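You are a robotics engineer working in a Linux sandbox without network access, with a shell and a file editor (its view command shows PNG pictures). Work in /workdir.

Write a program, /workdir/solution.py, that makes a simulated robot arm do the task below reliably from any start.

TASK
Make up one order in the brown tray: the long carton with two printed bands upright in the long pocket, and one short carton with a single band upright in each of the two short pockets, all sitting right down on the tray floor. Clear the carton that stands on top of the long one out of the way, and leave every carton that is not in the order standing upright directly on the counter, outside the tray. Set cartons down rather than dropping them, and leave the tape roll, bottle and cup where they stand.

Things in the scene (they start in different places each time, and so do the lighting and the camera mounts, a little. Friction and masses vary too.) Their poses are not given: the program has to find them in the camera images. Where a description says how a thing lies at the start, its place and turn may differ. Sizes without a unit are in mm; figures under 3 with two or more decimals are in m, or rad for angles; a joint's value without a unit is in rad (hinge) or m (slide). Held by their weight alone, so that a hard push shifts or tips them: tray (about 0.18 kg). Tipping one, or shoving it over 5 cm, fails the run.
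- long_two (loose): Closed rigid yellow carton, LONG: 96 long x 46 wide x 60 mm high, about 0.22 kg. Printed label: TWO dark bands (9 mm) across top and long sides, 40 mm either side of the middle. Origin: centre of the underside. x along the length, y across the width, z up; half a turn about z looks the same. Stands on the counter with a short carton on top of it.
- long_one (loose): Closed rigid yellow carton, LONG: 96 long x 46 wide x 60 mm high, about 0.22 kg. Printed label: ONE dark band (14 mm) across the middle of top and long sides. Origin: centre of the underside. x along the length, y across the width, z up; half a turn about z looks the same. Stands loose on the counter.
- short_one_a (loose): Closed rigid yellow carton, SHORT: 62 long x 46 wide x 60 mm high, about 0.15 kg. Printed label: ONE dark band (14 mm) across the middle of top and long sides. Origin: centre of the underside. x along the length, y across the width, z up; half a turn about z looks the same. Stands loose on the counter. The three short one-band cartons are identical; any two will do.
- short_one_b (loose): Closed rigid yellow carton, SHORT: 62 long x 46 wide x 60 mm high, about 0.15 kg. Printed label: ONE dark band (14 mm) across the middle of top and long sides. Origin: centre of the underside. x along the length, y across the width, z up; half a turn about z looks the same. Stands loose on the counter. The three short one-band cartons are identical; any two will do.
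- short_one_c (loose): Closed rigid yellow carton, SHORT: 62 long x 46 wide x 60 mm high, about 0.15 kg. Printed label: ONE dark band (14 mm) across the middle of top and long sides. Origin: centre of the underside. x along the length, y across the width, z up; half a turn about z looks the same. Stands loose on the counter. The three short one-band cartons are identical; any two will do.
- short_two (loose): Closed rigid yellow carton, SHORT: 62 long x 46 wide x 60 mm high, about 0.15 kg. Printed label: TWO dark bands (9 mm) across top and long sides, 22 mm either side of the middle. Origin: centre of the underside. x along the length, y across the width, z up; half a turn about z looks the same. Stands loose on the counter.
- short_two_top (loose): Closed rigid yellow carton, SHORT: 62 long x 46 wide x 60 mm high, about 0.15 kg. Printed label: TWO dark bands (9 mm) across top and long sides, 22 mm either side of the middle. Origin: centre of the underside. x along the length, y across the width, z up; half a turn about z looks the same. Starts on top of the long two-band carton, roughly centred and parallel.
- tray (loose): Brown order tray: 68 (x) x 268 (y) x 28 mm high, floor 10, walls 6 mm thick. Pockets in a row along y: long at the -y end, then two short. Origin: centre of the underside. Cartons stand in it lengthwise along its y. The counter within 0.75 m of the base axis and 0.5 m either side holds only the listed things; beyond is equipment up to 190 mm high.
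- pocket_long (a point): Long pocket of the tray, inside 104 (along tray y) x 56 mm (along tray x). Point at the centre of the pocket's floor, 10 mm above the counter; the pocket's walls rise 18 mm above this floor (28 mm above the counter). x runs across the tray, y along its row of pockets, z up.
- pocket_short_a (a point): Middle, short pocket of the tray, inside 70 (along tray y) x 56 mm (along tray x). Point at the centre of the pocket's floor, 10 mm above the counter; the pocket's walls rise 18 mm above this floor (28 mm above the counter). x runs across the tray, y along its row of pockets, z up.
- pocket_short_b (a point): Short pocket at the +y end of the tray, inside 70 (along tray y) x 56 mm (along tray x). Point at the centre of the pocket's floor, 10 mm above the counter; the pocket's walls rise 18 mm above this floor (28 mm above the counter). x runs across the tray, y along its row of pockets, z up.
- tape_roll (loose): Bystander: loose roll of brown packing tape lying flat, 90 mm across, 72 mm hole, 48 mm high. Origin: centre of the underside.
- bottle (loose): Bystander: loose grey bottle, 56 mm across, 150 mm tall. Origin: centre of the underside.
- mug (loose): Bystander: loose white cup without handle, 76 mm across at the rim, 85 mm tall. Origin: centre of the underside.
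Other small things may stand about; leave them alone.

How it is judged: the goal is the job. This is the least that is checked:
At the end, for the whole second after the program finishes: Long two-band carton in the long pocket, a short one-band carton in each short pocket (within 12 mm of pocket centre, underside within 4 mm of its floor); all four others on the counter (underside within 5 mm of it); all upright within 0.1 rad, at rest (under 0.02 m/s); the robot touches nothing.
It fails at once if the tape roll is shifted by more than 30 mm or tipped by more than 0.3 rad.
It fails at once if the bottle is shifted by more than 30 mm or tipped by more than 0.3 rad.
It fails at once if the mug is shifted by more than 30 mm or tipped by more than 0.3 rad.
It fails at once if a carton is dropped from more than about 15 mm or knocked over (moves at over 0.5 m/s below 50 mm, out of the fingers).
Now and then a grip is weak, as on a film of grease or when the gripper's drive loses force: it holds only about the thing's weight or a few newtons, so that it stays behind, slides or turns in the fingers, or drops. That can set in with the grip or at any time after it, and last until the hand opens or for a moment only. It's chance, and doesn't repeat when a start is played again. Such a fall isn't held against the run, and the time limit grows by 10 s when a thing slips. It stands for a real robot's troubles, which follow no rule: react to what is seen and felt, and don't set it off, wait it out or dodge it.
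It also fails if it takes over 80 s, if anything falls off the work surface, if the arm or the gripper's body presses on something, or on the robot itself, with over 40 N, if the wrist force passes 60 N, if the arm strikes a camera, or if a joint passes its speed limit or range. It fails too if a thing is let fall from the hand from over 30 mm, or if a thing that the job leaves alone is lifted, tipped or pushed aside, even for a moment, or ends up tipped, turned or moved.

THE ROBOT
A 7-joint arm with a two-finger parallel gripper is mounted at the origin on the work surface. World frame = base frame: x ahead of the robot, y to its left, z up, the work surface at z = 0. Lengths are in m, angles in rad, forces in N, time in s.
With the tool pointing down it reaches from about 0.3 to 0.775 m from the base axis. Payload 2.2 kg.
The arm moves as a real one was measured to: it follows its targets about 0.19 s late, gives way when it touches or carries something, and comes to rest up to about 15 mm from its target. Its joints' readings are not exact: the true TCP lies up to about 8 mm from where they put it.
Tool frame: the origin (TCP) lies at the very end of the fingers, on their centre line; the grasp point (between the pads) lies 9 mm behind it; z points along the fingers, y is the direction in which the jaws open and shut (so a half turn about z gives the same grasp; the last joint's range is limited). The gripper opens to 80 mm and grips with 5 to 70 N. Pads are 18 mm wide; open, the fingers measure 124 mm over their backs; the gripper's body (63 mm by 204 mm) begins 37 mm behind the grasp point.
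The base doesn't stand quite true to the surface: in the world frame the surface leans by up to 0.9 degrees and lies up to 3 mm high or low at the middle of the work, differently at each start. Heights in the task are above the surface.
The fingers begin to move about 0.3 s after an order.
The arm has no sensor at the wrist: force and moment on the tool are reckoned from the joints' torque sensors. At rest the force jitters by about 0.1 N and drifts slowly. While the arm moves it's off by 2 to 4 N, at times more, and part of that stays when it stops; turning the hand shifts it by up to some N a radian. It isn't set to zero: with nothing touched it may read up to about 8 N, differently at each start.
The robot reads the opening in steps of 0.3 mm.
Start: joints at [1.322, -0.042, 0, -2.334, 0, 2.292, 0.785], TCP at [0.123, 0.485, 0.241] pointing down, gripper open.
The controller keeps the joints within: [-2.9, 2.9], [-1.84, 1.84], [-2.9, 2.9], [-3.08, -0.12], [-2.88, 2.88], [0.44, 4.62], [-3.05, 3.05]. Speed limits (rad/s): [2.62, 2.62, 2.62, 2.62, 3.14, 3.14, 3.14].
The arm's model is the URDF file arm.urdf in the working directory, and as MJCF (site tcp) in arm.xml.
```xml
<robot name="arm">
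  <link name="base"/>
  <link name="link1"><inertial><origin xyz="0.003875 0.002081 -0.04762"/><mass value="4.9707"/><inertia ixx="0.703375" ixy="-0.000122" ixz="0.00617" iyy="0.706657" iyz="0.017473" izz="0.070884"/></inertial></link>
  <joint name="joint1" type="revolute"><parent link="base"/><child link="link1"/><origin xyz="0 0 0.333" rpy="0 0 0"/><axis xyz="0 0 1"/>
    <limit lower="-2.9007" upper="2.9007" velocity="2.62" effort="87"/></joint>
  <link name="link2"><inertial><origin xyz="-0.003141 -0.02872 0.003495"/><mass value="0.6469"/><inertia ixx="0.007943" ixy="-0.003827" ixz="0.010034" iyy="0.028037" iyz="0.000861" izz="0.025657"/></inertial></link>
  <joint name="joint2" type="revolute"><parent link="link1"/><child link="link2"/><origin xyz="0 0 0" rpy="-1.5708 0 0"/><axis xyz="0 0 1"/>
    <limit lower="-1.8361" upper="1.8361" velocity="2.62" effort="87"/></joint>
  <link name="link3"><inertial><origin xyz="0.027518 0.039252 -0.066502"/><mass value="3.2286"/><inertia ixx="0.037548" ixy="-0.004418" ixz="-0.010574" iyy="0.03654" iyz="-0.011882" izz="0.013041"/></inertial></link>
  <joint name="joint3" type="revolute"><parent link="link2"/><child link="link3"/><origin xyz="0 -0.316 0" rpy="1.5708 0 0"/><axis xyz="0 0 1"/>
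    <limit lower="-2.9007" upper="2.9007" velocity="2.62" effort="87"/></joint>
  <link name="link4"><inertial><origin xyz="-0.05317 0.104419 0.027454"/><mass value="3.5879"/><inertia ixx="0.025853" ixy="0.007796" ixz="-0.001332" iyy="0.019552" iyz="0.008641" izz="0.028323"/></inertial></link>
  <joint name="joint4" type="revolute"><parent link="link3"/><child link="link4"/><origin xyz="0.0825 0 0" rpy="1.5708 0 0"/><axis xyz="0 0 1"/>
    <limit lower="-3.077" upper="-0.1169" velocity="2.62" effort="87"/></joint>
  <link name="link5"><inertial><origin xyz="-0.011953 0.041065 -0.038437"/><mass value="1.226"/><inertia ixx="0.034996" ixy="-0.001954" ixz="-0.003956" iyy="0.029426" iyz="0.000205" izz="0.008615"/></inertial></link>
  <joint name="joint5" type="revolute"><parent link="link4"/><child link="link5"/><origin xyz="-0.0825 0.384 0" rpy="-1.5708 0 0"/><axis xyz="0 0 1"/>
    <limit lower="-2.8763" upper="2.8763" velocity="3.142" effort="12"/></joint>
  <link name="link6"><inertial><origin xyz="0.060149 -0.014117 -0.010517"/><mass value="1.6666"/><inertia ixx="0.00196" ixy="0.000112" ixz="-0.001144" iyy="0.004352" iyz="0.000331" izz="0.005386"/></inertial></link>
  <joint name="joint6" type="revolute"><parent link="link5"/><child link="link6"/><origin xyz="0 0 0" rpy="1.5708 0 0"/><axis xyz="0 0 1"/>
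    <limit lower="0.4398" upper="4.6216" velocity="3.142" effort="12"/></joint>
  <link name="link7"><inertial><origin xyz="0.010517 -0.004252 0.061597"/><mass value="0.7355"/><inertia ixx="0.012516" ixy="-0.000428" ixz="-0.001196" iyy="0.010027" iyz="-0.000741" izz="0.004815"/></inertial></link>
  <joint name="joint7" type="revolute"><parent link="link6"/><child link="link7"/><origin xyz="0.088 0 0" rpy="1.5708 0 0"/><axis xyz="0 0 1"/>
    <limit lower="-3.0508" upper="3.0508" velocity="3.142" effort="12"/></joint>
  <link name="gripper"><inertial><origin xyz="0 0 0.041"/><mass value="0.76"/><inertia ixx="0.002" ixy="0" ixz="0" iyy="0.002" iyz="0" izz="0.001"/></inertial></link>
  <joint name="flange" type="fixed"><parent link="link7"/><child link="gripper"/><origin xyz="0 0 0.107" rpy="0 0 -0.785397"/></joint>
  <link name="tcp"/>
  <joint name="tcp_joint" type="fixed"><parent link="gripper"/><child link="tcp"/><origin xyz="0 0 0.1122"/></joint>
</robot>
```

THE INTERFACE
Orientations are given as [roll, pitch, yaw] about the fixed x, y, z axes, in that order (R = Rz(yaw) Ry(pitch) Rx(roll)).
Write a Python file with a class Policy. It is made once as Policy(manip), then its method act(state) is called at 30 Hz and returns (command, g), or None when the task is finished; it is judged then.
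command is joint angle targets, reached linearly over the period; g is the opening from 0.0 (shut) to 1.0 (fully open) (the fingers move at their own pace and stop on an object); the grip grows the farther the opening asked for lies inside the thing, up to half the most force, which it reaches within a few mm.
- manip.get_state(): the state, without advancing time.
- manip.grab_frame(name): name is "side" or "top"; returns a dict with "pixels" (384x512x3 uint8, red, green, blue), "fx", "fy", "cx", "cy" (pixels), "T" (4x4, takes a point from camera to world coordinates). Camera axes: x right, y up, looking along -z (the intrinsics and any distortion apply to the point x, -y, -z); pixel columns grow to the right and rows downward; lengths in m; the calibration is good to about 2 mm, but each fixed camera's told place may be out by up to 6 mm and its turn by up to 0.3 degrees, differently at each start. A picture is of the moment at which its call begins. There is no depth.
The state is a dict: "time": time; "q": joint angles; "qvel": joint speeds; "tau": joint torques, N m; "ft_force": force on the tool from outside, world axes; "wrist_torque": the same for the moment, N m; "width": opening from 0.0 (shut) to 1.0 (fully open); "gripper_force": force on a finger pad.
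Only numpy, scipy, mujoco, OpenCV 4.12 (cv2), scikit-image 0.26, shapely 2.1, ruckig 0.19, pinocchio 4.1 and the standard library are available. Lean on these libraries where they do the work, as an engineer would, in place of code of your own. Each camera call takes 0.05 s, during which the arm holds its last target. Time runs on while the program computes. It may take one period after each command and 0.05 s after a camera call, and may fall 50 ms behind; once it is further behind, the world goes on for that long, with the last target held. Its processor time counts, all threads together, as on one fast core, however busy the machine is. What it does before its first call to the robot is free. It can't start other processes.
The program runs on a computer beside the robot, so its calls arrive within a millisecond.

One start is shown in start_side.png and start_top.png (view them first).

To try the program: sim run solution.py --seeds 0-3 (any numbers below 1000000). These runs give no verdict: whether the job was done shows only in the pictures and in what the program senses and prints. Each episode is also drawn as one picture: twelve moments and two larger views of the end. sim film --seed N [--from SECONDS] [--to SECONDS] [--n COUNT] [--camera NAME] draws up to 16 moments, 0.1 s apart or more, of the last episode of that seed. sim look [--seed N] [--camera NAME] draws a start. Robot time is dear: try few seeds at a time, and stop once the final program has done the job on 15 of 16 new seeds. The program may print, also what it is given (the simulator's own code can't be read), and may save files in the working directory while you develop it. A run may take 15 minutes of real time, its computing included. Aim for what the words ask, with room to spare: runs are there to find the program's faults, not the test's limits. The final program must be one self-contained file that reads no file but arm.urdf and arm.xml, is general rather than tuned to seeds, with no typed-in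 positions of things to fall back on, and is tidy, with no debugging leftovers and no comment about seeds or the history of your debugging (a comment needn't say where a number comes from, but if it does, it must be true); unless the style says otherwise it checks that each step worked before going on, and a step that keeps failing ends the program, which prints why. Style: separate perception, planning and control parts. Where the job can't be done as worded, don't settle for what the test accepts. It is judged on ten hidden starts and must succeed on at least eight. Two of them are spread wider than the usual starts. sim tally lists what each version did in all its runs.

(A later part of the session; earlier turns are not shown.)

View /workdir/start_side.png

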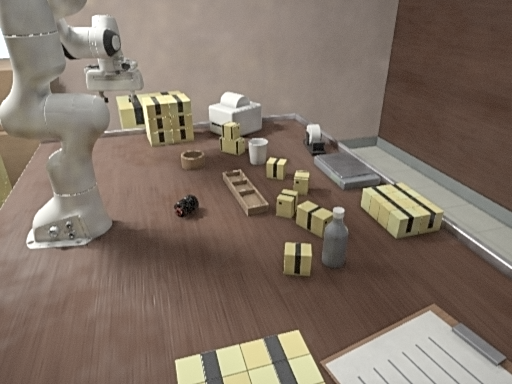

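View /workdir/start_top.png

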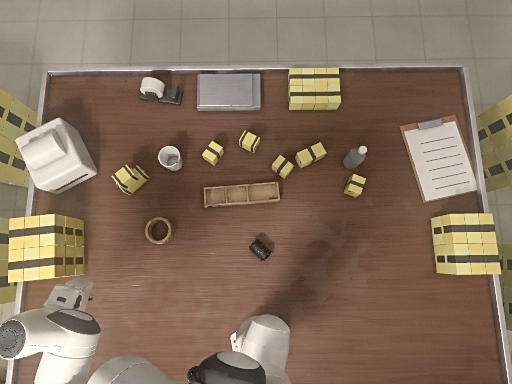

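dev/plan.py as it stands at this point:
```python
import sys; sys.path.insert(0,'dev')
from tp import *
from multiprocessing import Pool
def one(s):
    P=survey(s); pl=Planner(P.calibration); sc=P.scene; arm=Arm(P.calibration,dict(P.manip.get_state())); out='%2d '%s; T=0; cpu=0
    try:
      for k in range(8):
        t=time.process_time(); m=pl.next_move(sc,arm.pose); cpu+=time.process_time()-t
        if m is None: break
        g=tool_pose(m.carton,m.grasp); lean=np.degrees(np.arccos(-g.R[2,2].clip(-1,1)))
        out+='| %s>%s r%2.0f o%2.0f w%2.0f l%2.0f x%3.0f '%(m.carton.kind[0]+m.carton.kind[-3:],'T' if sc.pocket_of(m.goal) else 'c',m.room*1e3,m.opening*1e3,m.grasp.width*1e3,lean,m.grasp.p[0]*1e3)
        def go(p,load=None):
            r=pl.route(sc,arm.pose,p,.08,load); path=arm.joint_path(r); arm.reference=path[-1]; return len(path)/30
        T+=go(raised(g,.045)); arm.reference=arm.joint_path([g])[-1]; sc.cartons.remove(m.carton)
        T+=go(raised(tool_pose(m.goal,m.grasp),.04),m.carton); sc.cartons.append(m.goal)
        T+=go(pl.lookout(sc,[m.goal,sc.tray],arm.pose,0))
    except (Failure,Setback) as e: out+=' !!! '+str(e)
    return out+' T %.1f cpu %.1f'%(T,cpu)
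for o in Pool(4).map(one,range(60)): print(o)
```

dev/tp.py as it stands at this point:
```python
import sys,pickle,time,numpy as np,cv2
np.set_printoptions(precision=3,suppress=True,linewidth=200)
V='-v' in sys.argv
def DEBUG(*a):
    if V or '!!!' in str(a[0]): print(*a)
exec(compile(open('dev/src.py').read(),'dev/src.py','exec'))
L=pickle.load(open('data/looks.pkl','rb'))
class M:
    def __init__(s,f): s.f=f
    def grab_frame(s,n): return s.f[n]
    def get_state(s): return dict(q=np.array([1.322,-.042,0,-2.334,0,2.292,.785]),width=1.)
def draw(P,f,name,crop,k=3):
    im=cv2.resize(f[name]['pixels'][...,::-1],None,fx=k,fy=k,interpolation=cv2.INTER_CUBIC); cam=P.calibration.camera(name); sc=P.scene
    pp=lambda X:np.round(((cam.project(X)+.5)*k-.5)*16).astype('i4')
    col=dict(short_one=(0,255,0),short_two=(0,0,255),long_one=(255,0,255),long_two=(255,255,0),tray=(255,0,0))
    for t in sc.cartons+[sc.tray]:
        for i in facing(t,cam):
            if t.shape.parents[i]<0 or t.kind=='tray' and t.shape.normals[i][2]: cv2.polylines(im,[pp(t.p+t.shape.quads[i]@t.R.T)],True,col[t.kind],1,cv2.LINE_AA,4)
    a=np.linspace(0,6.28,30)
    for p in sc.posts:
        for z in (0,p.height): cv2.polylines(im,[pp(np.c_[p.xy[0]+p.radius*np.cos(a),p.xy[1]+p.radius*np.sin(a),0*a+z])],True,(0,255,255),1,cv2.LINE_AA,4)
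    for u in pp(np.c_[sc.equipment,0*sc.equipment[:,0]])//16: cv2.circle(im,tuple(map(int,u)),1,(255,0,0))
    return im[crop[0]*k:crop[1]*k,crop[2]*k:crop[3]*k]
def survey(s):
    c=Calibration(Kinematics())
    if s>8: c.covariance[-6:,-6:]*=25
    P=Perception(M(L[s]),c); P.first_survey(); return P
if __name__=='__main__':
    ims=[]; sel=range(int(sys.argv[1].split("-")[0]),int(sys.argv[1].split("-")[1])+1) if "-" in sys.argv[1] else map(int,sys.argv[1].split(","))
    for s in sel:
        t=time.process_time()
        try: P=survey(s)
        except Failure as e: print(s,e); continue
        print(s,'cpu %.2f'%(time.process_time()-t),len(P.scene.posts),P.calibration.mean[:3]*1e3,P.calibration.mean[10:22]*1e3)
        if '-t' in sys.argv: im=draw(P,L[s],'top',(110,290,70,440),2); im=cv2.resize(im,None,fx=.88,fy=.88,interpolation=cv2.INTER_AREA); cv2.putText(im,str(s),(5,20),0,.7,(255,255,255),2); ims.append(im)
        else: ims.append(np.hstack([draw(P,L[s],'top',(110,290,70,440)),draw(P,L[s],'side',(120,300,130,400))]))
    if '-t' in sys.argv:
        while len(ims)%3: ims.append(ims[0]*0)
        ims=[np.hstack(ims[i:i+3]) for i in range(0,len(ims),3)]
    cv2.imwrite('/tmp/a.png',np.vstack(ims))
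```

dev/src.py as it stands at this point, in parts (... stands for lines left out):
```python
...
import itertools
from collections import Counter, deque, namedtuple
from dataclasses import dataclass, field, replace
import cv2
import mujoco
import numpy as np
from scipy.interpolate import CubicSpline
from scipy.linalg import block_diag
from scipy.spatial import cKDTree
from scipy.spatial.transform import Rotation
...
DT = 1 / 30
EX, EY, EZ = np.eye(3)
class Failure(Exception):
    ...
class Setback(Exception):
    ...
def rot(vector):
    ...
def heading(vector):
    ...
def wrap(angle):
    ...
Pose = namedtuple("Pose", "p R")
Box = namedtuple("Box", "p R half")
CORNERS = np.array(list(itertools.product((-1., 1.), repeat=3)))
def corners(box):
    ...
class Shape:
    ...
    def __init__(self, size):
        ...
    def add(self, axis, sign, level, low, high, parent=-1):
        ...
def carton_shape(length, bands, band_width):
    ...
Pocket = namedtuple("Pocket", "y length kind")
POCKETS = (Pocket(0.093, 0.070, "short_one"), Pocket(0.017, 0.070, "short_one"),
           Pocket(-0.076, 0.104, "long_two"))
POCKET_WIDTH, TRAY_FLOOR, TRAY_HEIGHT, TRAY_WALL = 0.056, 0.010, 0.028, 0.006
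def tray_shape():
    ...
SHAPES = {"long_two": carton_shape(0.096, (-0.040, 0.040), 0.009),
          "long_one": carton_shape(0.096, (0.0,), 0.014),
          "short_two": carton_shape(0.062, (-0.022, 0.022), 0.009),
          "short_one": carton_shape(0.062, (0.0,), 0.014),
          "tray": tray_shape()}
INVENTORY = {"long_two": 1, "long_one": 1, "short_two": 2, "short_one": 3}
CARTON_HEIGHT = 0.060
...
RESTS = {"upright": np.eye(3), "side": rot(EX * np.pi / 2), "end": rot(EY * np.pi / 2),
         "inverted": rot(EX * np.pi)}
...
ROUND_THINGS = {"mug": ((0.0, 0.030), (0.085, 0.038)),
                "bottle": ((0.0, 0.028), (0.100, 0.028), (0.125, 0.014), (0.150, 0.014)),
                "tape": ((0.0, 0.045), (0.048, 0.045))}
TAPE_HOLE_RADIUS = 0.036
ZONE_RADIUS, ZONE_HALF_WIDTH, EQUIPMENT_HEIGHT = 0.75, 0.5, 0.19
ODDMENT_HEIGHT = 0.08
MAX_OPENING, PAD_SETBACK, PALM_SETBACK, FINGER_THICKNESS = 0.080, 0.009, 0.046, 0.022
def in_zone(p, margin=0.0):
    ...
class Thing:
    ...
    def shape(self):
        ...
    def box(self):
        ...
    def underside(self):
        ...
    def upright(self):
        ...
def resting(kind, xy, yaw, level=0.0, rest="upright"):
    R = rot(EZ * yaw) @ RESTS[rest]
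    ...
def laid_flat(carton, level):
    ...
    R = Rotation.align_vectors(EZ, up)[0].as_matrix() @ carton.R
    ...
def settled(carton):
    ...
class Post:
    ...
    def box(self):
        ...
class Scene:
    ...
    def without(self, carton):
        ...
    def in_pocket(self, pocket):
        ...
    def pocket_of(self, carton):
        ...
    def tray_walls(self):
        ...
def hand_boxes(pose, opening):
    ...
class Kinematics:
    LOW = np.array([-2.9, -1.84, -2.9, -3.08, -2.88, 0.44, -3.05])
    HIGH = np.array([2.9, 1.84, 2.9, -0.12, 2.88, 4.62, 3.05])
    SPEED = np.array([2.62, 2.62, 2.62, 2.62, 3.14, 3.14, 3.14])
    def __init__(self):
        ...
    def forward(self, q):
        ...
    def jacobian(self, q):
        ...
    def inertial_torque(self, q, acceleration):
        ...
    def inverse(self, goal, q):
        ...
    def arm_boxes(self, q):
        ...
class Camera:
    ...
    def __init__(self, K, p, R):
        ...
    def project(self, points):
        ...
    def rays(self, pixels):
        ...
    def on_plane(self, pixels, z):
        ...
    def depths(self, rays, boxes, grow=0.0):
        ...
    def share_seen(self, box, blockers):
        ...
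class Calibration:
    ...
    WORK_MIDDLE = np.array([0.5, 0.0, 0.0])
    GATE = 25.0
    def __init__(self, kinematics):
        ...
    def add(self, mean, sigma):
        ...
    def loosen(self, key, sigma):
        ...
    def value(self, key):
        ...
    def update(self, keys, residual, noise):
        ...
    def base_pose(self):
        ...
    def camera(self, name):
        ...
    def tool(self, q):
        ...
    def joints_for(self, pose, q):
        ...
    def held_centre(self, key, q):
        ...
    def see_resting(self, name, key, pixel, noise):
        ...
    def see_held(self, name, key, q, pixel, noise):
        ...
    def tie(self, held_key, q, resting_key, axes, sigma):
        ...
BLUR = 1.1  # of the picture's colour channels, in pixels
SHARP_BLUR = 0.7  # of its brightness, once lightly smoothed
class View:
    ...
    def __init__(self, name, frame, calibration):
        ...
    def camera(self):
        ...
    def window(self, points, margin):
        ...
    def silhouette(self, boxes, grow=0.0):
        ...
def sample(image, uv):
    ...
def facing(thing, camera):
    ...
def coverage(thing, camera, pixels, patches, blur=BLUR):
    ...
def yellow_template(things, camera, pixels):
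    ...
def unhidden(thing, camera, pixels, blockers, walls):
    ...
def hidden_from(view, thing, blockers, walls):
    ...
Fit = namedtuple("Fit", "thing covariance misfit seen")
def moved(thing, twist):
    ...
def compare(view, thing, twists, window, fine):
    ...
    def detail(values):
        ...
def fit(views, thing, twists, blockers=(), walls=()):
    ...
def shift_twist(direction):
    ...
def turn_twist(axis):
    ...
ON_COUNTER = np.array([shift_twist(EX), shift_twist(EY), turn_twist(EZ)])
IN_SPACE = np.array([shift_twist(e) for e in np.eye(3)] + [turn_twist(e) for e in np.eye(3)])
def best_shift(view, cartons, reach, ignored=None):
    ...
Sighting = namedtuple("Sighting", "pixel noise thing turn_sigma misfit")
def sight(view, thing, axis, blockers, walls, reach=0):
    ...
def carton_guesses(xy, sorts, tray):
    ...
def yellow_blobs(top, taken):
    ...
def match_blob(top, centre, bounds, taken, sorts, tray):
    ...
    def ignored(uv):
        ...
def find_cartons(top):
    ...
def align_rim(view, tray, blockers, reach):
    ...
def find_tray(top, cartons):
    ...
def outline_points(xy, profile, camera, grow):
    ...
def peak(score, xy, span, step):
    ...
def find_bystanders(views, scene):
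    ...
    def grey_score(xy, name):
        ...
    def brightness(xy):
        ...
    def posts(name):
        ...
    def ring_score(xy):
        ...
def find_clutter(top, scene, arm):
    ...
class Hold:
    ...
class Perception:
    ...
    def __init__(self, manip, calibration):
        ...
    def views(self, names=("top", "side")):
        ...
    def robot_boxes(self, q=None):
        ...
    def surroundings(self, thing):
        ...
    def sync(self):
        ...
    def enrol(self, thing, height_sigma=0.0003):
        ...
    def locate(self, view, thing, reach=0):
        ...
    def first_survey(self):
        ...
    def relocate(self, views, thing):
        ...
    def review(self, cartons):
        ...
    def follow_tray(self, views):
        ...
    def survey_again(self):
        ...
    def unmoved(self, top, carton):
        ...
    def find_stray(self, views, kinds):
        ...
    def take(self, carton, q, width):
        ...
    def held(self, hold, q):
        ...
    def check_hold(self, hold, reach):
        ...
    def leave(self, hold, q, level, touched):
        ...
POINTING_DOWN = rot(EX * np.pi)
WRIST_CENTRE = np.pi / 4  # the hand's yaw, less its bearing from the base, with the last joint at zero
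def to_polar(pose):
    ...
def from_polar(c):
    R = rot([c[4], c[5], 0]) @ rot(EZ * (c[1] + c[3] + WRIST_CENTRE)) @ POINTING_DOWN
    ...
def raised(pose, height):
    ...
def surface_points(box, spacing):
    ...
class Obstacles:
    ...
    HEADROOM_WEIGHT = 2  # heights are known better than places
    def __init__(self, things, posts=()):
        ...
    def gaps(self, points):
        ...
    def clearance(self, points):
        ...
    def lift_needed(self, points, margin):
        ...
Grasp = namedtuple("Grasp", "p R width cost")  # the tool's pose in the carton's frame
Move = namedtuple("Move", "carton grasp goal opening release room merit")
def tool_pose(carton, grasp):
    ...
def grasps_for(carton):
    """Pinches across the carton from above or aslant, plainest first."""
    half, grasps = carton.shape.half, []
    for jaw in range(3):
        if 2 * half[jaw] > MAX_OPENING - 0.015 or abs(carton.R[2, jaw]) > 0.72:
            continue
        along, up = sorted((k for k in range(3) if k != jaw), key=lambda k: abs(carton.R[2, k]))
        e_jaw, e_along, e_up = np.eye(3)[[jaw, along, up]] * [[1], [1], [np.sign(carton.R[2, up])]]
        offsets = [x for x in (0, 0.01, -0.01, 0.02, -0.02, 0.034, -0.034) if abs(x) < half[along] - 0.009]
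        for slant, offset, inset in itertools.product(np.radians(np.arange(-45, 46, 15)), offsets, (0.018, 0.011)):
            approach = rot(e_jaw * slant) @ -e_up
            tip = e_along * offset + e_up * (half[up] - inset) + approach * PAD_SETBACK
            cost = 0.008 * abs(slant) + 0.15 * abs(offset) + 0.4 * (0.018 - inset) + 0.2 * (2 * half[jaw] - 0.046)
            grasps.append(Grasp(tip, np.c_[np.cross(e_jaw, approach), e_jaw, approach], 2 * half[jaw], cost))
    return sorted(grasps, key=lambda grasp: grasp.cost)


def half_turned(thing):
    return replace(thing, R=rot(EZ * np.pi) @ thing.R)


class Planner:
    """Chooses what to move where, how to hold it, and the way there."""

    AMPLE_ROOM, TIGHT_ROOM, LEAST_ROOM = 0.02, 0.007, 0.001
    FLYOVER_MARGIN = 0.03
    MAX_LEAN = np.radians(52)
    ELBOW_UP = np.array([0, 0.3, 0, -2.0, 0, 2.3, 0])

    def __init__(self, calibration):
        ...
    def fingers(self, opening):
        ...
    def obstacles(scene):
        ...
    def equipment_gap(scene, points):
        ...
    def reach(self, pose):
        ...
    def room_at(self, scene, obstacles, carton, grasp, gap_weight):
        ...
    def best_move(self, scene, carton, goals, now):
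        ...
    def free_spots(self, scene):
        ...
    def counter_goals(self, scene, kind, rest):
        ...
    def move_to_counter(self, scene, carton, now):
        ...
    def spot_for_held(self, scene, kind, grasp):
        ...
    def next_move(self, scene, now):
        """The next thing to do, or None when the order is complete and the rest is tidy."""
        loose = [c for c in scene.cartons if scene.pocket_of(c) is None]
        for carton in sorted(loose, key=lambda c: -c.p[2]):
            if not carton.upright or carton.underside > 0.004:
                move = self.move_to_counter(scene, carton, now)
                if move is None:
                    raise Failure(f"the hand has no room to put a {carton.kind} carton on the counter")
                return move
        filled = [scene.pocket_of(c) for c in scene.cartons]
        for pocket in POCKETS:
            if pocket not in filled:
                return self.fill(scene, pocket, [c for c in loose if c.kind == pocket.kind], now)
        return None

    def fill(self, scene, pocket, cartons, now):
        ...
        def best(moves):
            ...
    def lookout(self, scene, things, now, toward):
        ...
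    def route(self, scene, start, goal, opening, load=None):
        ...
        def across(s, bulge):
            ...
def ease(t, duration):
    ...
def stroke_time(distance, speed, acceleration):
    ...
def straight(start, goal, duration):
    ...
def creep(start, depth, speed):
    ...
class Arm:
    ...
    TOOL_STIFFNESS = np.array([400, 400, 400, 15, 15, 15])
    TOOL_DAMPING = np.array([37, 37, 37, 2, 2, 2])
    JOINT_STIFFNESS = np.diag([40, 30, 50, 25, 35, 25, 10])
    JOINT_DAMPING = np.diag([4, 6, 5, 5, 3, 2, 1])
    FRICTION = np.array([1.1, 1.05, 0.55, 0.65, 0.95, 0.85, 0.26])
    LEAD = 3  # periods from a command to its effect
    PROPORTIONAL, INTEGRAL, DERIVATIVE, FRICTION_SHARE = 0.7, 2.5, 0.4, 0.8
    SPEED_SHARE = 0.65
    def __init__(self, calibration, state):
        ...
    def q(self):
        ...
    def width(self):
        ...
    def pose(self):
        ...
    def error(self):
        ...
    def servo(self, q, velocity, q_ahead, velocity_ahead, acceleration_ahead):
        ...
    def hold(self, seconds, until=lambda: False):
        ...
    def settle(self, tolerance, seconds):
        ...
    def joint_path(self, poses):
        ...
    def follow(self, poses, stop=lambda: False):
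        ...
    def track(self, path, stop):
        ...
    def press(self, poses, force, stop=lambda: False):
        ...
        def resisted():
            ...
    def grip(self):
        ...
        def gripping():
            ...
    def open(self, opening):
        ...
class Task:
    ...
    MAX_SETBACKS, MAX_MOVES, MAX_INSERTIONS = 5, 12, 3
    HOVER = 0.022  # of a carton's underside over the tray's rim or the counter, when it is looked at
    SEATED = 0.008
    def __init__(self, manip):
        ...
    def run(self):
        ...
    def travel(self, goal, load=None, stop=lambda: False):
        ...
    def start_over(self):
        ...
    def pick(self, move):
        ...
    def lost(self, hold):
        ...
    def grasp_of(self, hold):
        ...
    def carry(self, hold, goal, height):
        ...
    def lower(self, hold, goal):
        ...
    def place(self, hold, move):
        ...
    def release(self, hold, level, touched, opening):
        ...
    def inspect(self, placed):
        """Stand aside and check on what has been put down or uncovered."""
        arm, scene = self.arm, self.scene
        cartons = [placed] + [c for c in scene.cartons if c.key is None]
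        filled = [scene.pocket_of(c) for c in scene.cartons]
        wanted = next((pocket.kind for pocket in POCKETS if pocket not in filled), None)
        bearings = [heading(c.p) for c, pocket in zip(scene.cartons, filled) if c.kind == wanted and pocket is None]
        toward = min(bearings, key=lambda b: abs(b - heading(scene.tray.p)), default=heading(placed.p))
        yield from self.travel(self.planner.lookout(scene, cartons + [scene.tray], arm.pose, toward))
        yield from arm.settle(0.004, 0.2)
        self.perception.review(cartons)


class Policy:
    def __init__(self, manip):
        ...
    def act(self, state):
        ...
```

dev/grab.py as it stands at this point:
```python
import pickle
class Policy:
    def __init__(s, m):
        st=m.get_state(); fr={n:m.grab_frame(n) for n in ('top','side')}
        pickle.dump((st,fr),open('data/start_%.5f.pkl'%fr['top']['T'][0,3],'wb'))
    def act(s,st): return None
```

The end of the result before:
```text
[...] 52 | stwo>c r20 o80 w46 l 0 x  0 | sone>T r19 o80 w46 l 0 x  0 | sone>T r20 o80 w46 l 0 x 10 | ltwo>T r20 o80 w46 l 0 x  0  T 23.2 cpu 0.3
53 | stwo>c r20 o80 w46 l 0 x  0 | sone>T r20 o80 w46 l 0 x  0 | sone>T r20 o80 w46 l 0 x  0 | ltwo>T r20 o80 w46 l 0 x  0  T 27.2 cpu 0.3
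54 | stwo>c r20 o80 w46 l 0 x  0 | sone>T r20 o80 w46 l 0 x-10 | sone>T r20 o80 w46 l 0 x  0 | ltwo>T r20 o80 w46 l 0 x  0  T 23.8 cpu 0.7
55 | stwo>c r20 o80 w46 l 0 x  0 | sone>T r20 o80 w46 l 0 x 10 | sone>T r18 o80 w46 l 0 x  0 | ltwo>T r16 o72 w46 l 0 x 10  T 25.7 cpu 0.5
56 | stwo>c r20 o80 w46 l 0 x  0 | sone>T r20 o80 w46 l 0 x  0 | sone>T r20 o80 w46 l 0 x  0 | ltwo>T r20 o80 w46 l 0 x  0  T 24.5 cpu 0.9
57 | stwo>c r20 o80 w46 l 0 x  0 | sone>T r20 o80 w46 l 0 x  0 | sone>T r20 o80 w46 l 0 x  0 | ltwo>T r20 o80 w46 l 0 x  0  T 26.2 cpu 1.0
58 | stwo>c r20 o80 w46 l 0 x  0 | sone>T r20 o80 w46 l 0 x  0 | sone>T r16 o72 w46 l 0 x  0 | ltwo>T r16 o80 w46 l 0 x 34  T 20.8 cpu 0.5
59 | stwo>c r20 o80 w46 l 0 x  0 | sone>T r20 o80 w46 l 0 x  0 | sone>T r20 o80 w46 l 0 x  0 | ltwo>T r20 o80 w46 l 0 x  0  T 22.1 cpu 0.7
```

```bash
cd /workdir; python - <<'E'
s=open('dev/src.py').read()
s=s.replace("offsets, (0.018, 0.011)):","offsets, (0.018, 0.011, 0.005)):")
s=s.replace("0.008 * abs(slant) + 0.15 * abs(offset) + 0.4 * (0.018 - inset)","0.01 * abs(slant) + 0.2 * abs(offset) + 0.5 * (0.018 - inset)")
s=s.replace("AMPLE_ROOM, TIGHT_ROOM, LEAST_ROOM = 0.02,","AMPLE_ROOM, TIGHT_ROOM, LEAST_ROOM = 0.017,")
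s=s.replace('''        filled = [scene.pocket_of(c) for c in scene.cartons]
        for pocket in POCKETS:
            if pocket not in filled:
                return self.fill(scene, pocket, [c for c in loose if c.kind == pocket.kind], now)
        return None
''','''        pocket = self.next_pocket(scene)
        return pocket and self.fill(scene, pocket, [c for c in loose if c.kind == pocket.kind], now)

    def next_pocket(self, scene):
        """A cramped pocket goes first, while its neighbours are empty; otherwise the side camera's farthest."""
        filled, obstacles = [scene.pocket_of(c) for c in scene.cartons], self.obstacles(scene)
        eye = self.calibration.camera("side").p

        def priority(pocket):
            goal = scene.in_pocket(pocket)
            room, _ = self.room_at(scene, obstacles, goal, grasps_for(goal)[0], 3)
            return min(room, -0.01), -np.linalg.norm(goal.p - eye)

        return min((pocket for pocket in POCKETS if pocket not in filled), key=priority, default=None)
''')
s=s.replace('''        filled = [scene.pocket_of(c) for c in scene.cartons]
        wanted = next((pocket.kind for pocket in POCKETS if pocket not in filled), None)
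        bearings = [heading(c.p) for c, pocket in zip(scene.cartons, filled) if c.kind == wanted and pocket is None]
''','''        pocket = self.planner.next_pocket(scene)
        bearings = [heading(c.p) for c in scene.cartons if pocket and c.kind == pocket.kind and not scene.pocket_of(c)]
''')
open('dev/src.py','w').write(s)
E
cat > dev/build.py <<'E'
import re
src=open('/workdir/dev/src.py').read()
open('/workdir/dev/dbg.py','w').write(src+'''
import pickle
np.set_printoptions(precision=3,suppress=True,linewidth=200)
LINES=[];NOW=[0]
def DEBUG(*a): LINES.append('%.1f '%NOW[0]+' '.join(map(str,a)))
_print=print
def print(*a): _print('%.1f'%NOW[0],*a); DEBUG('PRINT',*a)
class Rec:
    def __init__(s,m): s.m=m; s.fr=[]
    def get_state(s): return s.m.get_state()
    def grab_frame(s,n):
        st=s.m.get_state(); f=s.m.grab_frame(n); s.fr.append((n,st,f)); return f
_P=Policy
class Policy(_P):
    def __init__(s,m): s.rec=Rec(m); s.log=[]; super().__init__(s.rec)
    def act(s,st):
        NOW[0]=st['time']
        try: r=super().act(st)
        except Exception:
            import traceback; print(traceback.format_exc()); r=None
        a=s.task.arm; s.log.append((st,a.reference,a.command,a.opening,a.calibration.mean[:22].copy()))
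        if r is None or st['time']>79 and len(s.log)%90==0:
            name='data/run_%.4f'%s.rec.fr[0][2]['T'][0,3]
            DEBUG('cal',a.calibration.mean[:22]*1e3)
            sc=s.task.scene
            for c in sc.cartons:
                p=sc.pocket_of(c)
                if p: DEBUG('final',c.kind,(c.p-sc.in_pocket(p).p)@sc.tray.R*1e3)
            pickle.dump((s.log,s.rec.fr),open(name+'.pkl','wb')); open(name+'.txt','w').write('\\n'.join(LINES)+'\\n'); _print(name)
        return r
''')
open('/workdir/solution.py','w').write(''.join(l for l in src.splitlines(True) if 'DEBUG' not in l))
E
OMP_NUM_THREADS=1 python dev/plan.py | grep -E "r [0-9]|r1[01]|!!!|l[1-5]|w62"; python dev/build.py; sim run dev/dbg.py --seeds 0; cat $(ls -t data/run*.txt | head -1)
```

```text
 2 | stwo>c r16 o80 w46 l30 x -6 | sone>T r17 o80 w46 l 0 x  0 | sone>T r17 o80 w46 l 0 x  0 | ltwo>T r10 o80 w46 l30 x-30  T 27.1 cpu 1.0
 4 | stwo>c r17 o80 w46 l 0 x  0 | ltwo>c r17 o80 w46 l 0 x  0 | ltwo>T r17 o80 w46 l45 x-28 | sone>T r17 o80 w46 l 0 x  0 | sone>T r17 o80 w46 l 0 x  0  T 29.6 cpu 2.5
 6 | stwo>c r17 o80 w46 l 0 x  0 | sone>T r17 o80 w46 l 0 x  0 | sone>T r17 o80 w46 l 0 x  0 | ltwo>T r10 o66 w46 l 0 x  0  T 23.3 cpu 0.6
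 7 | stwo>c r17 o80 w46 l 0 x  0 | sone>T r17 o80 w46 l 0 x  0 | sone>T r17 o80 w46 l 0 x  0 | ltwo>T r17 o80 w46 l15 x  8  T 26.9 cpu 1.2
17 | stwo>c r17 o80 w46 l 0 x  0 | sone>T r17 o80 w46 l 0 x  0 | sone>T r16 o72 w46 l 0 x  0 | ltwo>T r11 o66 w46 l 0 x  0  T 24.2 cpu 0.7
23 | stwo>c r17 o80 w46 l 0 x  0 | sone>T r11 o80 w62 l 0 x  0 | sone>T r17 o80 w46 l 0 x  0 | ltwo>T r17 o80 w46 l 0 x  0  T 22.8 cpu 1.3
32 | stwo>c r17 o80 w46 l 0 x  0 | sone>T r11 o80 w62 l 0 x  0 | sone>T r17 o80 w46 l 0 x  0 | ltwo>T r13 o80 w46 l 0 x 10  T 23.9 cpu 2.1
41 | stwo>c r17 o80 w46 l 0 x  0 | ltwo>T r17 o80 w46 l30 x-16 | sone>T r17 o80 w46 l 0 x  0 | sone>T r16 o80 w46 l15 x -8  T 23.0 cpu 0.9
seed 0: stopped at 100.01 s: out of time (100.01 s, 3.36 s of it while the program computed)
  peaks (forces smoothed over 0.04 s; joint_speed as a share of its limit): {'wrist_N': 9.21, 'joint_speed': 0.72}
  printed:
    17.8 The carton has slipped in the fingers; setting it down for a new grip.
    25.1 Setback: a short_one carton is not standing where it should.
    32.7 Setback: a pose on the way is out of the arm's reach.
    59.0 The carton met the tray's rim; lining it up again.
    60.9 The carton met the tray's rim; lining it up again.
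    62.7 The carton met the tray's rim; lining it up again.
    73.8 The carton has slipped in the fingers; setting it down for a new grip.
    data/run_0.2442
    data/run_0.2442
    84.4 Setback: the carton slipped out of the fingers.
    data/run_0.2442
    data/run_0.2442
    data/run_0.2442
    94.7 The carton met the tray's rim; lining it up again.
    data/run_0.2442
    95.6 The carton has slipped in the fingers; setting it down for a new grip.
    data/run_0.2442
seed 0 drawn, picture: /workdir/pics/film_12_0.png
1 run
0.0   found ['long_one'] [0.579 0.385 0.03 ] 0.9652467966079712
0.0   found ['short_one'] [0.563 0.134 0.03 ] 0.9559893608093262
0.0   found ['short_two'] [0.663 0.221 0.03 ] 0.9488385319709778
0.0   found ['short_one'] [ 0.67  -0.002  0.03 ] 0.9447106122970581
0.0   found ['short_one'] [0.403 0.481 0.03 ] 0.9298465251922607
0.0   found ['long_two', 'short_two'] [ 0.445 -0.359  0.03 ] 0.910393476486206
0.0   tray [np.float32(15.7), np.float32(18.8)]
0.0   sight top long_one seen 0.99 misfit 0.20
0.0    upd [0.003 0.002] chi 5.798460748917242e-07 sd [0.171 0.171]
0.0   sight top short_one seen 0.98 misfit 0.21
0.0    upd [-0.003 -0.   ] chi 2.138820828206371e-07 sd [0.174 0.172]
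0.0   sight top short_two seen 0.98 misfit 0.22
0.0    upd [-0.001  0.002] chi 2.1232040296658806e-07 sd [0.174 0.171]
0.0   sight top short_one seen 0.97 misfit 0.22
0.0    upd [-0.001 -0.003] chi 3.176975963566055e-07 sd [0.172 0.174]
0.0   sight top short_one seen 0.98 misfit 0.23
0.0    upd [-0.002 -0.001] chi 1.8363188649817602e-07 sd [0.173 0.172]
0.0   sight top short_two seen 0.67 misfit 0.19
0.0    upd [-0.013  0.001] chi 4.721121297511884e-06 sd [0.174 0.171]
0.0   sight top tray seen 1.00 misfit 0.43
0.0    upd [-0.316  0.062] chi 0.0031747136150327656 sd [0.253 0.251]
0.0    upd [ 2. -0.] chi 0.493005158683546 sd [2. 2.]
0.0   grey [np.float32(2.13), np.float32(0.77)]
0.0   sight side long_one seen 0.98 misfit 0.45
0.0    upd [1.032 0.688] chi 0.8923106775599856 sd [0.18  0.178]
0.0   sight side short_one seen 0.86 misfit 0.40
0.0    upd [-0.144 -0.389] chi 0.7894571823510128 sd [0.178 0.18 ]
0.0   sight side short_two seen 0.90 misfit 0.35
0.0    upd [-0.038 -0.147] chi 0.23809588344557175 sd [0.179 0.177]
0.0   sight side short_one seen 1.00 misfit 0.43
0.0    upd [ 0.105 -0.308] chi 0.7604754319319916 sd [0.184 0.175]
0.0   sight side short_two seen 0.79 misfit 0.32
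0.0    upd [-0.567 -0.069] chi 0.5111950007212965 sd [0.172 0.174]
0.0   sight side tray seen 0.99 misfit 0.37
0.0    upd [-0.038 -0.285] chi 0.6668359773620416 sd [0.252 0.251]
0.0 MOVE short_two [ 0.442 -0.359  0.09 ] -> [ 0.56 -0.1   0.03] room 0.0170 merit 0.0170 0.08 0.08 [0.    0.    0.003]
5.5    upd [0. 0.] chi 2.2739193942507635e-06 sd [0.001 0.001]
5.5   sight side short_two seen 0.10 misfit 0.38
5.5   sight side short_two seen 0.13 misfit 0.47
5.5   sight side short_two seen 0.06 misfit 0.22
5.5   sight side short_two seen 0.10 misfit 0.38
5.5   sight side short_two seen 0.10 misfit 0.60
5.5   sight side short_two seen 0.05 misfit 0.27
7.7   sight side short_two seen 0.59 misfit 0.76
7.7   sight side short_two seen 0.77 misfit 0.84
7.7   sight side short_two seen 0.61 misfit 0.78
7.7   sight side short_two seen 0.59 misfit 0.76
7.7   sight side short_two seen 0.57 misfit 0.80
7.7   sight side short_two seen 0.57 misfit 0.86
7.7   correct [  0.  -0. -30.]
9.1   leave: underside -0.0004
9.1    upd [ 0.  0. -0.] chi 0.0970903020879587 sd [0.001 0.001 0.001]
12.1   sight top short_two seen 1.00 misfit 0.20
12.1    upd [1.179 0.25 ] chi 1.1950578183781606 sd [0.171 0.174]
12.1   sight side short_two seen 0.98 misfit 0.55
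12.1    upd [0.142 0.193] chi 0.7812922177827318 sd [0.186 0.176]
12.1   sight top long_two seen 0.99 misfit 0.19
12.1    upd [-1.591  0.209] chi 0.08037420691599849 sd [0.171 0.171]
12.1   sight side long_two seen 0.99 misfit 0.38
12.1    upd [-0.108  0.148] chi 0.2484259756902742 sd [0.172 0.172]
12.1   sight top tray seen 1.00 misfit 0.51
12.1    upd [ 0.064 -0.054] chi 0.038986746271372635 sd [0.255 0.252]
12.1   sight side tray seen 0.99 misfit 0.44
12.1    upd [-0.076 -0.175] chi 0.3547477308179823 sd [0.252 0.252]
12.1 MOVE short_one [0.56  0.131 0.03 ] -> [0.47  0.039 0.04 ] room 0.0170 merit 0.0170 0.08 0.08 [0.    0.    0.003]
15.8    upd [0. 0.] chi 2.065949197784927e-06 sd [0.001 0.001]
15.8   sight side short_one seen 0.38 misfit 0.34
15.8   hold turn 0.030 sd 0.009
15.8    upd [0.002 0.776] chi 3.51995960861819 sd [0.212 0.261]
17.8   sight side short_one seen 0.86 misfit 0.81
17.8   sight side short_one seen 0.85 misfit 0.60
17.8   sight side short_one seen 0.85 misfit 0.83
17.8   sight side short_one seen 0.86 misfit 0.81
17.8   sight side short_one seen 0.73 misfit 0.86
17.8   sight side short_one seen 0.73 misfit 0.82
17.8    upd [ 0.263 -4.719] chi 1.7181866253871427 sd [0.211 0.176]
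17.8 PRINT The carton has slipped in the fingers; setting it down for a new grip.
19.7   sight side short_one seen 0.52 misfit 0.44
19.7   hold turn 0.373 sd 0.026
19.7   sight side short_one seen 0.51 misfit 0.47
19.7   sight side short_one seen 0.52 misfit 0.44
19.7   sight side short_one seen 0.52 misfit 0.44
19.7   sight side short_one seen 0.41 misfit 0.47
19.7   sight side short_one seen 0.43 misfit 0.50
19.7    upd [-0.59  -0.666] chi 1.8674348105656597 sd [0.178 0.279]
19.7   correct [  1.269   6.316 -32.282]
21.6   leave: underside 0.0057
21.6    upd [0.    0.    0.006] chi 19.05208086054264 sd [0.001 0.001 0.001]
25.1   sight top short_one seen 0.98 misfit 0.46
25.1    upd [-5.291 -0.474] chi 15.006061514407808 sd [0.181 0.178]
25.1   sight side short_one seen 0.74 misfit 0.78
25.1 PRINT Setback: a short_one carton is not standing where it should.
26.7   sight top long_one seen 0.99 misfit 0.18
26.7   sight top short_two seen 0.98 misfit 0.21
26.7   sight top short_one seen 0.97 misfit 0.22
26.7   sight top short_one seen 0.98 misfit 0.23
26.7   sight top long_two seen 0.99 misfit 0.19
26.7   sight top short_two seen 1.00 misfit 0.19
26.7   sight top short_one seen 0.98 misfit 0.46
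26.7    option short_one [0.599 0.085 0.03 ] [-1.    -0.005 -0.015] [0.9758042097091675, 0.9600180983543396] 0.3962562545229564
26.7    option short_one [0.599 0.085 0.03 ] [-1.     0.005  0.015] [0.9747559428215027, 0.8885682225227356] 0.3962562545229564
26.7    option short_one [0.599 0.085 0.03 ] [-0.002 -0.022 -1.   ] [0.9503998160362244, 0.8916029930114746] 0.7423766622991493
26.7    option short_one [0.599 0.085 0.03 ] [-0.002  0.022  1.   ] [0.7339197397232056, 0.7679901719093323] 0.7423766622991493
26.7    option short_one [0.599 0.085 0.03 ] [-0.002  0.022  1.   ] [0.7339386343955994, 0.7679961919784546] 0.7424074080250072
26.7    option short_one [0.599 0.085 0.03 ] [-0.002 -0.022 -1.   ] [0.9504083395004272, 0.891610860824585] 0.7424074080250072
26.7    option short_one [0.595 0.091 0.026] [ 0.167  0.932 -0.322] [0.5923846960067749, 0.541779100894928] 0.9275481032813998
26.7    option short_one [0.595 0.091 0.026] [ 0.167 -0.932  0.322] [0.6284269094467163, 0.6269518136978149] 0.9275481032813998
26.7   stray short_one [0.599 0.085 0.031] [-1.  0. -0.]
26.7   sight top short_one seen 0.98 misfit 0.37
26.7    upd [-0.129 -0.072] chi 0.000725573624352571 sd [0.177 0.173]
26.7   sight side short_one seen 0.76 misfit 0.40
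26.7    upd [-0.011 -0.336] chi 2.203228176211763 sd [0.179 0.181]
26.7   sight top tray seen 1.00 misfit 0.43
26.7    upd [ 0.145 -0.03 ] chi 0.044497503979065635 sd [0.253 0.251]
26.7   sight side tray seen 1.00 misfit 0.37
26.7    upd [-0.126 -0.16 ] chi 0.3575614742680986 sd [0.252 0.251]
26.7 MOVE short_one [0.599 0.084 0.031] -> [0.6  0.1  0.03] room 0.0021 merit -0.0112 0.08 0.08 [-0.014  0.    -0.016]
32.7    upd [ 0. -0.] chi 4.986946545346053e-05 sd [0.001 0.001]
32.7   sight side short_one seen 0.31 misfit 0.37
32.7   hold turn 0.095 sd 0.065
32.7    upd [-0.284 -0.309] chi 1.08022366367255 sd [0.223 0.53 ]
32.7 PRINT Setback: a pose on the way is out of the arm's reach.
36.8   sight top long_one seen 0.99 misfit 0.18
36.8   sight top short_two seen 0.98 misfit 0.27
36.8   sight top short_one seen 0.97 misfit 0.22
36.8   sight top short_one seen 0.97 misfit 0.24
36.8   sight top long_two seen 0.99 misfit 0.19
36.8   sight top short_two seen 1.00 misfit 0.19
36.8    option short_one [0.588 0.148 0.031] [-0.999  0.005 -0.035] [0.978837788105011, 0.9299039244651794] 0.352935869210906
36.8    option short_one [0.588 0.148 0.031] [-0.999 -0.005  0.035] [0.9676401019096375, 0.85398268699646] 0.352935869210906
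36.8    option short_one [0.588 0.148 0.032] [ 0.019 -0.005 -1.   ] [0.951129674911499, 0.8480443954467773] 0.6241018865560354
36.8    option short_one [0.588 0.148 0.032] [0.019 0.005 1.   ] [0.7322429418563843, 0.6899153590202332] 0.6241018865560354
36.8    option short_one [0.588 0.148 0.032] [0.019 0.005 1.   ] [0.7325065732002258, 0.6887847185134888] 0.6232909536275559
36.8    option short_one [0.588 0.148 0.032] [ 0.019 -0.005 -1.   ] [0.951309084892273, 0.847902774810791] 0.6232909536275559
36.8    option short_one [0.586 0.158 0.023] [-0.212  0.893  0.396] [0.5814478397369385, 0.590328574180603] 0.8098472050386731
36.8    option short_one [0.586 0.158 0.023] [-0.212 -0.893 -0.396] [0.5227329730987549, 0.5826082825660706] 0.8098472050386731
36.8   stray short_one [0.588 0.148 0.031] [-1.  0.  0.]
36.8   sight top short_one seen 0.96 misfit 0.33
36.8    upd [-0.183 -0.079] chi 0.0013197719003438322 sd [0.174 0.173]
36.8   sight side short_one seen 0.80 misfit 0.37
36.8    upd [ 0.248 -0.198] chi 1.6528661668373732 sd [0.187 0.177]
36.8   sight top tray seen 1.00 misfit 0.43
36.8    upd [ 0.072 -0.051] chi 0.018965638056164524 sd [0.253 0.251]
36.8   sight side tray seen 1.00 misfit 0.37
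36.8    upd [-0.131 -0.125] chi 0.2773426430483998 sd [0.252 0.251]
36.8 MOVE short_one [0.588 0.148 0.031] -> [0.6  0.1  0.03] room 0.0147 merit 0.0029 0.08 0.08 [-0.007  0.     0.014]
43.2    upd [ 0. -0.] chi 1.1344789479735389e-05 sd [0.001 0.001]
47.6   sight side short_one seen 0.69 misfit 0.48
47.6   hold turn 0.051 sd 0.016
47.6    upd [ 0.186 -2.708] chi 10.760052905336298 sd [0.216 0.232]
47.6   correct [ -0.189  -3.405 -19.544]
49.1   leave: underside -0.0020
49.1    upd [ 0.     0.    -0.002] chi 1.1573583787080115 sd [0.001 0.001 0.001]
52.4   sight top short_one seen 0.98 misfit 0.19
52.4    upd [-1.333 -0.242] chi 5.485631263051752 sd [0.172 0.173]
52.4   sight side short_one seen 0.76 misfit 0.47
52.4    upd [-0.003 -0.334] chi 2.5058467767990833 sd [0.178 0.177]
52.4   sight top tray seen 1.00 misfit 0.51
52.4    upd [-0.002 -0.091] chi 0.04964752703875187 sd [0.255 0.252]
52.4   sight side tray seen 1.00 misfit 0.44
52.4    upd [-0.123 -0.06 ] chi 0.1599633186190126 sd [0.252 0.252]
52.4 MOVE short_one [0.599 0.093 0.03 ] -> [0.47 0.04 0.04] room 0.0170 merit 0.0170 0.08 0.08 [0.    0.    0.003]
55.8    upd [ 0. -0.] chi 1.3319577046838756e-05 sd [0.001 0.001]
55.8   sight side short_one seen 0.66 misfit 0.79
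55.8   sight side short_one seen 0.65 misfit 0.78
55.8   sight side short_one seen 0.67 misfit 0.78
55.8   sight side short_one seen 0.66 misfit 0.79
55.8   sight side short_one seen 0.54 misfit 0.70
55.8   sight side short_one seen 0.53 misfit 0.70
55.8    upd [-0.306  0.836] chi 0.924319691371388 sd [0.212 0.249]
57.9   sight side short_one seen 0.71 misfit 0.65
57.9   hold turn 0.087 sd 0.034
57.9    upd [-0.037  1.096] chi 1.2990593759141558 sd [0.32  0.287]
57.9   correct [  0.904   3.001 -44.908]
59.0 PRINT The carton met the tray's rim; lining it up again.
59.9   sight side short_one seen 0.67 misfit 0.62
59.9   hold turn 0.044 sd 0.072
59.9    upd [-0.063  0.819] chi 2.571023999728733 sd [0.287 0.401]
59.9   correct [  0.248   1.127 -41.626]
60.9 PRINT The carton met the tray's rim; lining it up again.
61.8   sight side short_one seen 0.70 misfit 0.74
61.8   hold turn 0.115 sd 0.172
61.8    upd [0.132 0.177] chi 0.1701929937814589 sd [0.307 1.209]
61.8   correct [  0.079   0.047 -40.061]
62.7 PRINT The carton met the tray's rim; lining it up again.
64.1   sight side short_one seen 0.71 misfit 0.52
64.1   hold turn 0.484 sd 0.015
64.1   sight side short_one seen 0.71 misfit 0.52
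64.1   sight side short_one seen 0.71 misfit 0.52
64.1   sight side short_one seen 0.71 misfit 0.52
64.1   sight side short_one seen 0.67 misfit 0.54
64.1   sight side short_one seen 0.66 misfit 0.73
64.1    upd [-0.041 -2.339] chi 0.2829201007432027 sd [0.185 0.267]
64.1   correct [  0.716   2.852 -18.206]
65.6   leave: underside -0.0005
65.6    upd [ 0.  0. -0.] chi 0.12645361346835227 sd [0.001 0.001 0.001]
68.4   sight top short_one seen 0.98 misfit 0.20
68.4    upd [2.318 0.745] chi 3.107743009301134 sd [0.172 0.173]
68.4   sight side short_one seen 0.80 misfit 0.48
68.4    upd [-0.154 -0.246] chi 1.6814553184021312 sd [0.189 0.177]
68.4   sight top tray seen 1.00 misfit 0.52
68.4    upd [ 0.012 -0.081] chi 0.040822067575780475 sd [0.256 0.252]
68.4   sight side tray seen 1.00 misfit 0.44
68.4    upd [-0.115 -0.032] chi 0.11810878734358136 sd [0.252 0.252]
68.4 MOVE short_one [0.601 0.108 0.03 ] -> [0.47 0.04 0.04] room 0.0170 merit 0.0170 0.08 0.08 [0.    0.    0.003]
71.8    upd [-0. -0.] chi 1.5236712423941671e-05 sd [0.001 0.001]
71.8   sight side short_one seen 0.58 misfit 0.64
71.8   hold turn 0.130 sd 0.023
71.8   sight side short_one seen 0.66 misfit 0.82
71.8   sight side short_one seen 0.73 misfit 0.84
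71.8   sight side short_one seen 0.58 misfit 0.64
71.8   sight side short_one seen 0.58 misfit 0.64
71.8   sight side short_one seen 0.58 misfit 0.66
71.8    upd [0.27  0.732] chi 0.8747501000435455 sd [0.198 0.273]
73.8   sight side short_one seen 0.83 misfit 0.75
73.8   hold turn 0.190 sd 0.016
73.8   sight side short_one seen 0.88 misfit 0.80
73.8   sight side short_one seen 0.74 misfit 0.79
73.8   sight side short_one seen 0.83 misfit 0.75
73.8   sight side short_one seen 0.85 misfit 0.75
73.8   sight side short_one seen 0.74 misfit 0.79
73.8    upd [-0.349 -3.708] chi 1.536928070213197 sd [0.265 0.198]
73.8 PRINT The carton has slipped in the fingers; setting it down for a new grip.
75.3   sight side short_one seen 0.61 misfit 0.45
75.3   hold turn 0.127 sd 0.012
75.3   sight side short_one seen 0.57 misfit 0.63
75.3   sight side short_one seen 0.60 misfit 0.45
75.3   sight side short_one seen 0.61 misfit 0.45
75.3   sight side short_one seen 0.61 misfit 0.46
75.3   sight side short_one seen 0.60 misfit 0.46
75.3    upd [-0.224  1.66 ] chi 0.47386131073526183 sd [0.175 0.203]
75.3   correct [  1.051   4.572 -37.736]
77.3   leave: underside 0.0035
77.3    upd [0.    0.    0.004] chi 1.068624450142357 sd [0.001 0.001 0.001]
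79.1 cal [-8.076  1.121 -2.172  0.959  4.791  2.651 -0.191  4.211  3.239 -0.8   -0.338 -1.566 -1.185 -1.402  1.212  1.327  1.198  0.771  1.021 -0.768 -1.355 -2.339]
80.1   sight top short_one seen 0.98 misfit 0.20
80.1    upd [-1.149 -0.028] chi 4.8589842143863 sd [0.172 0.173]
80.1   sight side short_one seen 0.76 misfit 0.44
80.1    upd [-0.212 -0.374] chi 4.014401158640157 sd [0.177 0.176]
80.1   sight top tray seen 1.00 misfit 0.52
80.1    upd [ 0.013 -0.081] chi 0.04068353529558252 sd [0.256 0.252]
80.1   sight side tray seen 1.00 misfit 0.45
80.1    upd [-0.123 -0.021] chi 0.12628522493658043 sd [0.252 0.252]
80.1 MOVE short_one [0.601 0.101 0.03 ] -> [0.47  0.039 0.04 ] room 0.0170 merit 0.0170 0.08 0.08 [0.    0.    0.003]
82.3 cal [-8.206  1.036 -2.259  0.889  4.821  2.392  0.097  4.206  2.844 -0.831 -0.248 -1.582 -1.322 -1.402  1.151  1.32   1.379  0.859  0.916 -0.619 -1.222 -2.391]
83.5    upd [-0.  0.] chi 3.507286570100032e-08 sd [0.001 0.001]
83.5   sight side short_one seen 0.54 misfit 0.63
83.5   hold turn 0.147 sd 0.024
83.5   sight side short_one seen 0.59 misfit 0.86
83.5   sight side short_one seen 0.58 misfit 0.76
83.5   sight side short_one seen 0.54 misfit 0.63
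83.5   sight side short_one seen 0.54 misfit 0.64
83.5   sight side short_one seen 0.53 misfit 0.63
83.5    upd [-0.388  0.983] chi 1.4575596098690369 sd [0.229 0.219]
84.4 PRINT Setback: the carton slipped out of the fingers.
85.4 cal [-8.203  0.985 -2.289  0.798  4.729  2.177  0.133  4.294  3.058 -0.786 -0.217 -1.638 -1.35  -1.462  1.13   1.304  1.478  0.81   0.89  -0.601 -1.176 -2.383]
87.2   sight top long_one seen 0.99 misfit 0.18
87.2   sight top short_two seen 0.98 misfit 0.21
87.2   sight top short_one seen 0.97 misfit 0.21
87.2   sight top short_one seen 0.97 misfit 0.23
87.2   sight top long_two seen 0.99 misfit 0.19
87.2   sight top short_two seen 1.00 misfit 0.19
87.2    option short_one [0.605 0.101 0.03 ] [ 0.029 -0.007  1.   ] [0.9669259190559387, 0.9164958000183105] 0.421070501556564
87.2    option short_one [0.605 0.101 0.03 ] [ 0.029  0.007 -1.   ] [0.8861861824989319, 0.9598463177680969] 0.421070501556564
87.2    option short_one [0.6   0.104 0.027] [-0.028  0.999  0.033] [0.8863193392753601, 0.7675914764404297] 0.828949537220719
87.2    option short_one [0.6   0.104 0.027] [-0.028 -0.999 -0.033] [0.8603276014328003, 0.7498567700386047] 0.828949537220719
87.2    option short_one [0.605 0.101 0.029] [ 0.025  0.002 -1.   ] [0.886046290397644, 0.9588806629180908] 0.6252593085495334
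87.2    option short_one [0.605 0.101 0.029] [ 0.025 -0.002  1.   ] [0.9661154747009277, 0.9143997430801392] 0.6252593085495334
87.2    option short_one [0.606 0.103 0.028] [-0.998 -0.017  0.055] [0.8522902727127075, 0.9537169337272644] 0.6904310036162051
87.2    option short_one [0.606 0.103 0.028] [-0.998  0.017 -0.055] [0.8477520942687988, 0.8028725981712341] 0.6904310036162051
87.2   stray short_one [0.605 0.101 0.03 ] [0. 0. 1.]
87.2   sight top short_one seen 0.98 misfit 0.20
87.2    upd [-0.207 -0.153] chi 0.0022664796174082995 sd [0.172 0.173]
87.2   sight side short_one seen 0.74 misfit 0.44
87.2    upd [-0.146 -0.289] chi 2.0807319189615896 sd [0.177 0.177]
87.2   sight top tray seen 1.00 misfit 0.43
87.2    upd [ 0.095 -0.025] chi 0.023215009943833343 sd [0.253 0.251]
87.2   sight side tray seen 1.00 misfit 0.36
87.2    upd [-0.111 -0.084] chi 0.16291476264956237 sd [0.252 0.251]
87.2 MOVE short_one [0.604 0.1   0.03 ] -> [0.47  0.039 0.04 ] room 0.0170 merit 0.0170 0.08 0.08 [0.    0.    0.003]
88.8 cal [-8.195  0.733 -2.312  0.821  4.714  2.195  0.136  4.304  3.047 -0.785 -0.191 -1.697 -1.454 -1.433  1.113  1.288  1.476  0.815  0.928 -0.582 -1.195 -2.371]
91.7    upd [ 0. -0.] chi 5.421648324216601e-05 sd [0.001 0.001]
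91.7   sight side short_one seen 0.52 misfit 0.61
91.7   hold turn 0.159 sd 0.025
91.7   sight side short_one seen 0.61 misfit 0.86
91.7   sight side short_one seen 0.58 misfit 0.73
91.7   sight side short_one seen 0.52 misfit 0.61
91.7   sight side short_one seen 0.53 misfit 0.61
91.7   sight side short_one seen 0.52 misfit 0.61
91.7    upd [-0.211  1.356] chi 0.4842885375416713 sd [0.223 0.298]
92.0 cal [-8.193  0.71  -2.329  0.774  4.666  2.087  0.149  4.344  3.149 -0.764 -0.176 -1.724 -1.47  -1.462  1.104  1.28   1.526  0.797  0.912 -0.572 -1.172 -2.367]
93.6   sight side short_one seen 0.70 misfit 0.65
93.6   hold turn 0.086 sd 0.033
93.6    upd [-0.028 -0.091] chi 0.03346479471803778 sd [0.334 0.253]
93.6   correct [ -0.109  -0.492 -39.57 ]
94.7 PRINT The carton met the tray's rim; lining it up again.
95.0 cal [-8.2    0.669 -2.344  0.785  4.604  2.086  0.142  4.345  3.185 -0.763 -0.174 -1.72  -1.447 -1.456  1.097  1.273  1.541  0.78   0.963 -0.575 -1.117 -2.381]
95.6   sight side short_one seen 0.65 misfit 0.77
95.6   sight side short_one seen 0.83 misfit 0.62
95.6   sight side short_one seen 0.70 misfit 0.75
95.6   sight side short_one seen 0.65 misfit 0.77
95.6   sight side short_one seen 0.73 misfit 0.76
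95.6   sight side short_one seen 0.82 misfit 0.63
95.6    upd [ 0.685 -4.682] chi 8.39706095206759 sd [0.239 0.186]
95.6 PRINT The carton has slipped in the fingers; setting it down for a new grip.
97.5   sight side short_one seen 0.43 misfit 0.45
97.5   hold turn 0.442 sd 0.016
97.5   sight side short_one seen 0.55 misfit 0.71
97.5   sight side short_one seen 0.56 misfit 0.66
97.5   sight side short_one seen 0.43 misfit 0.45
97.5   sight side short_one seen 0.43 misfit 0.45
97.5   sight side short_one seen 0.43 misfit 0.45
97.5    upd [-1.044  2.753] chi 6.313054195150536 sd [0.204 0.246]
97.5   correct [  4.102  17.726 -56.908]
98.3 cal [-8.103  0.467 -2.623  0.364  3.609  1.559 -0.67   4.642  3.623 -0.79   0.057 -1.882 -1.964 -1.617  1.021  1.148  2.005  1.406  0.719 -0.525 -0.93  -2.488]
```

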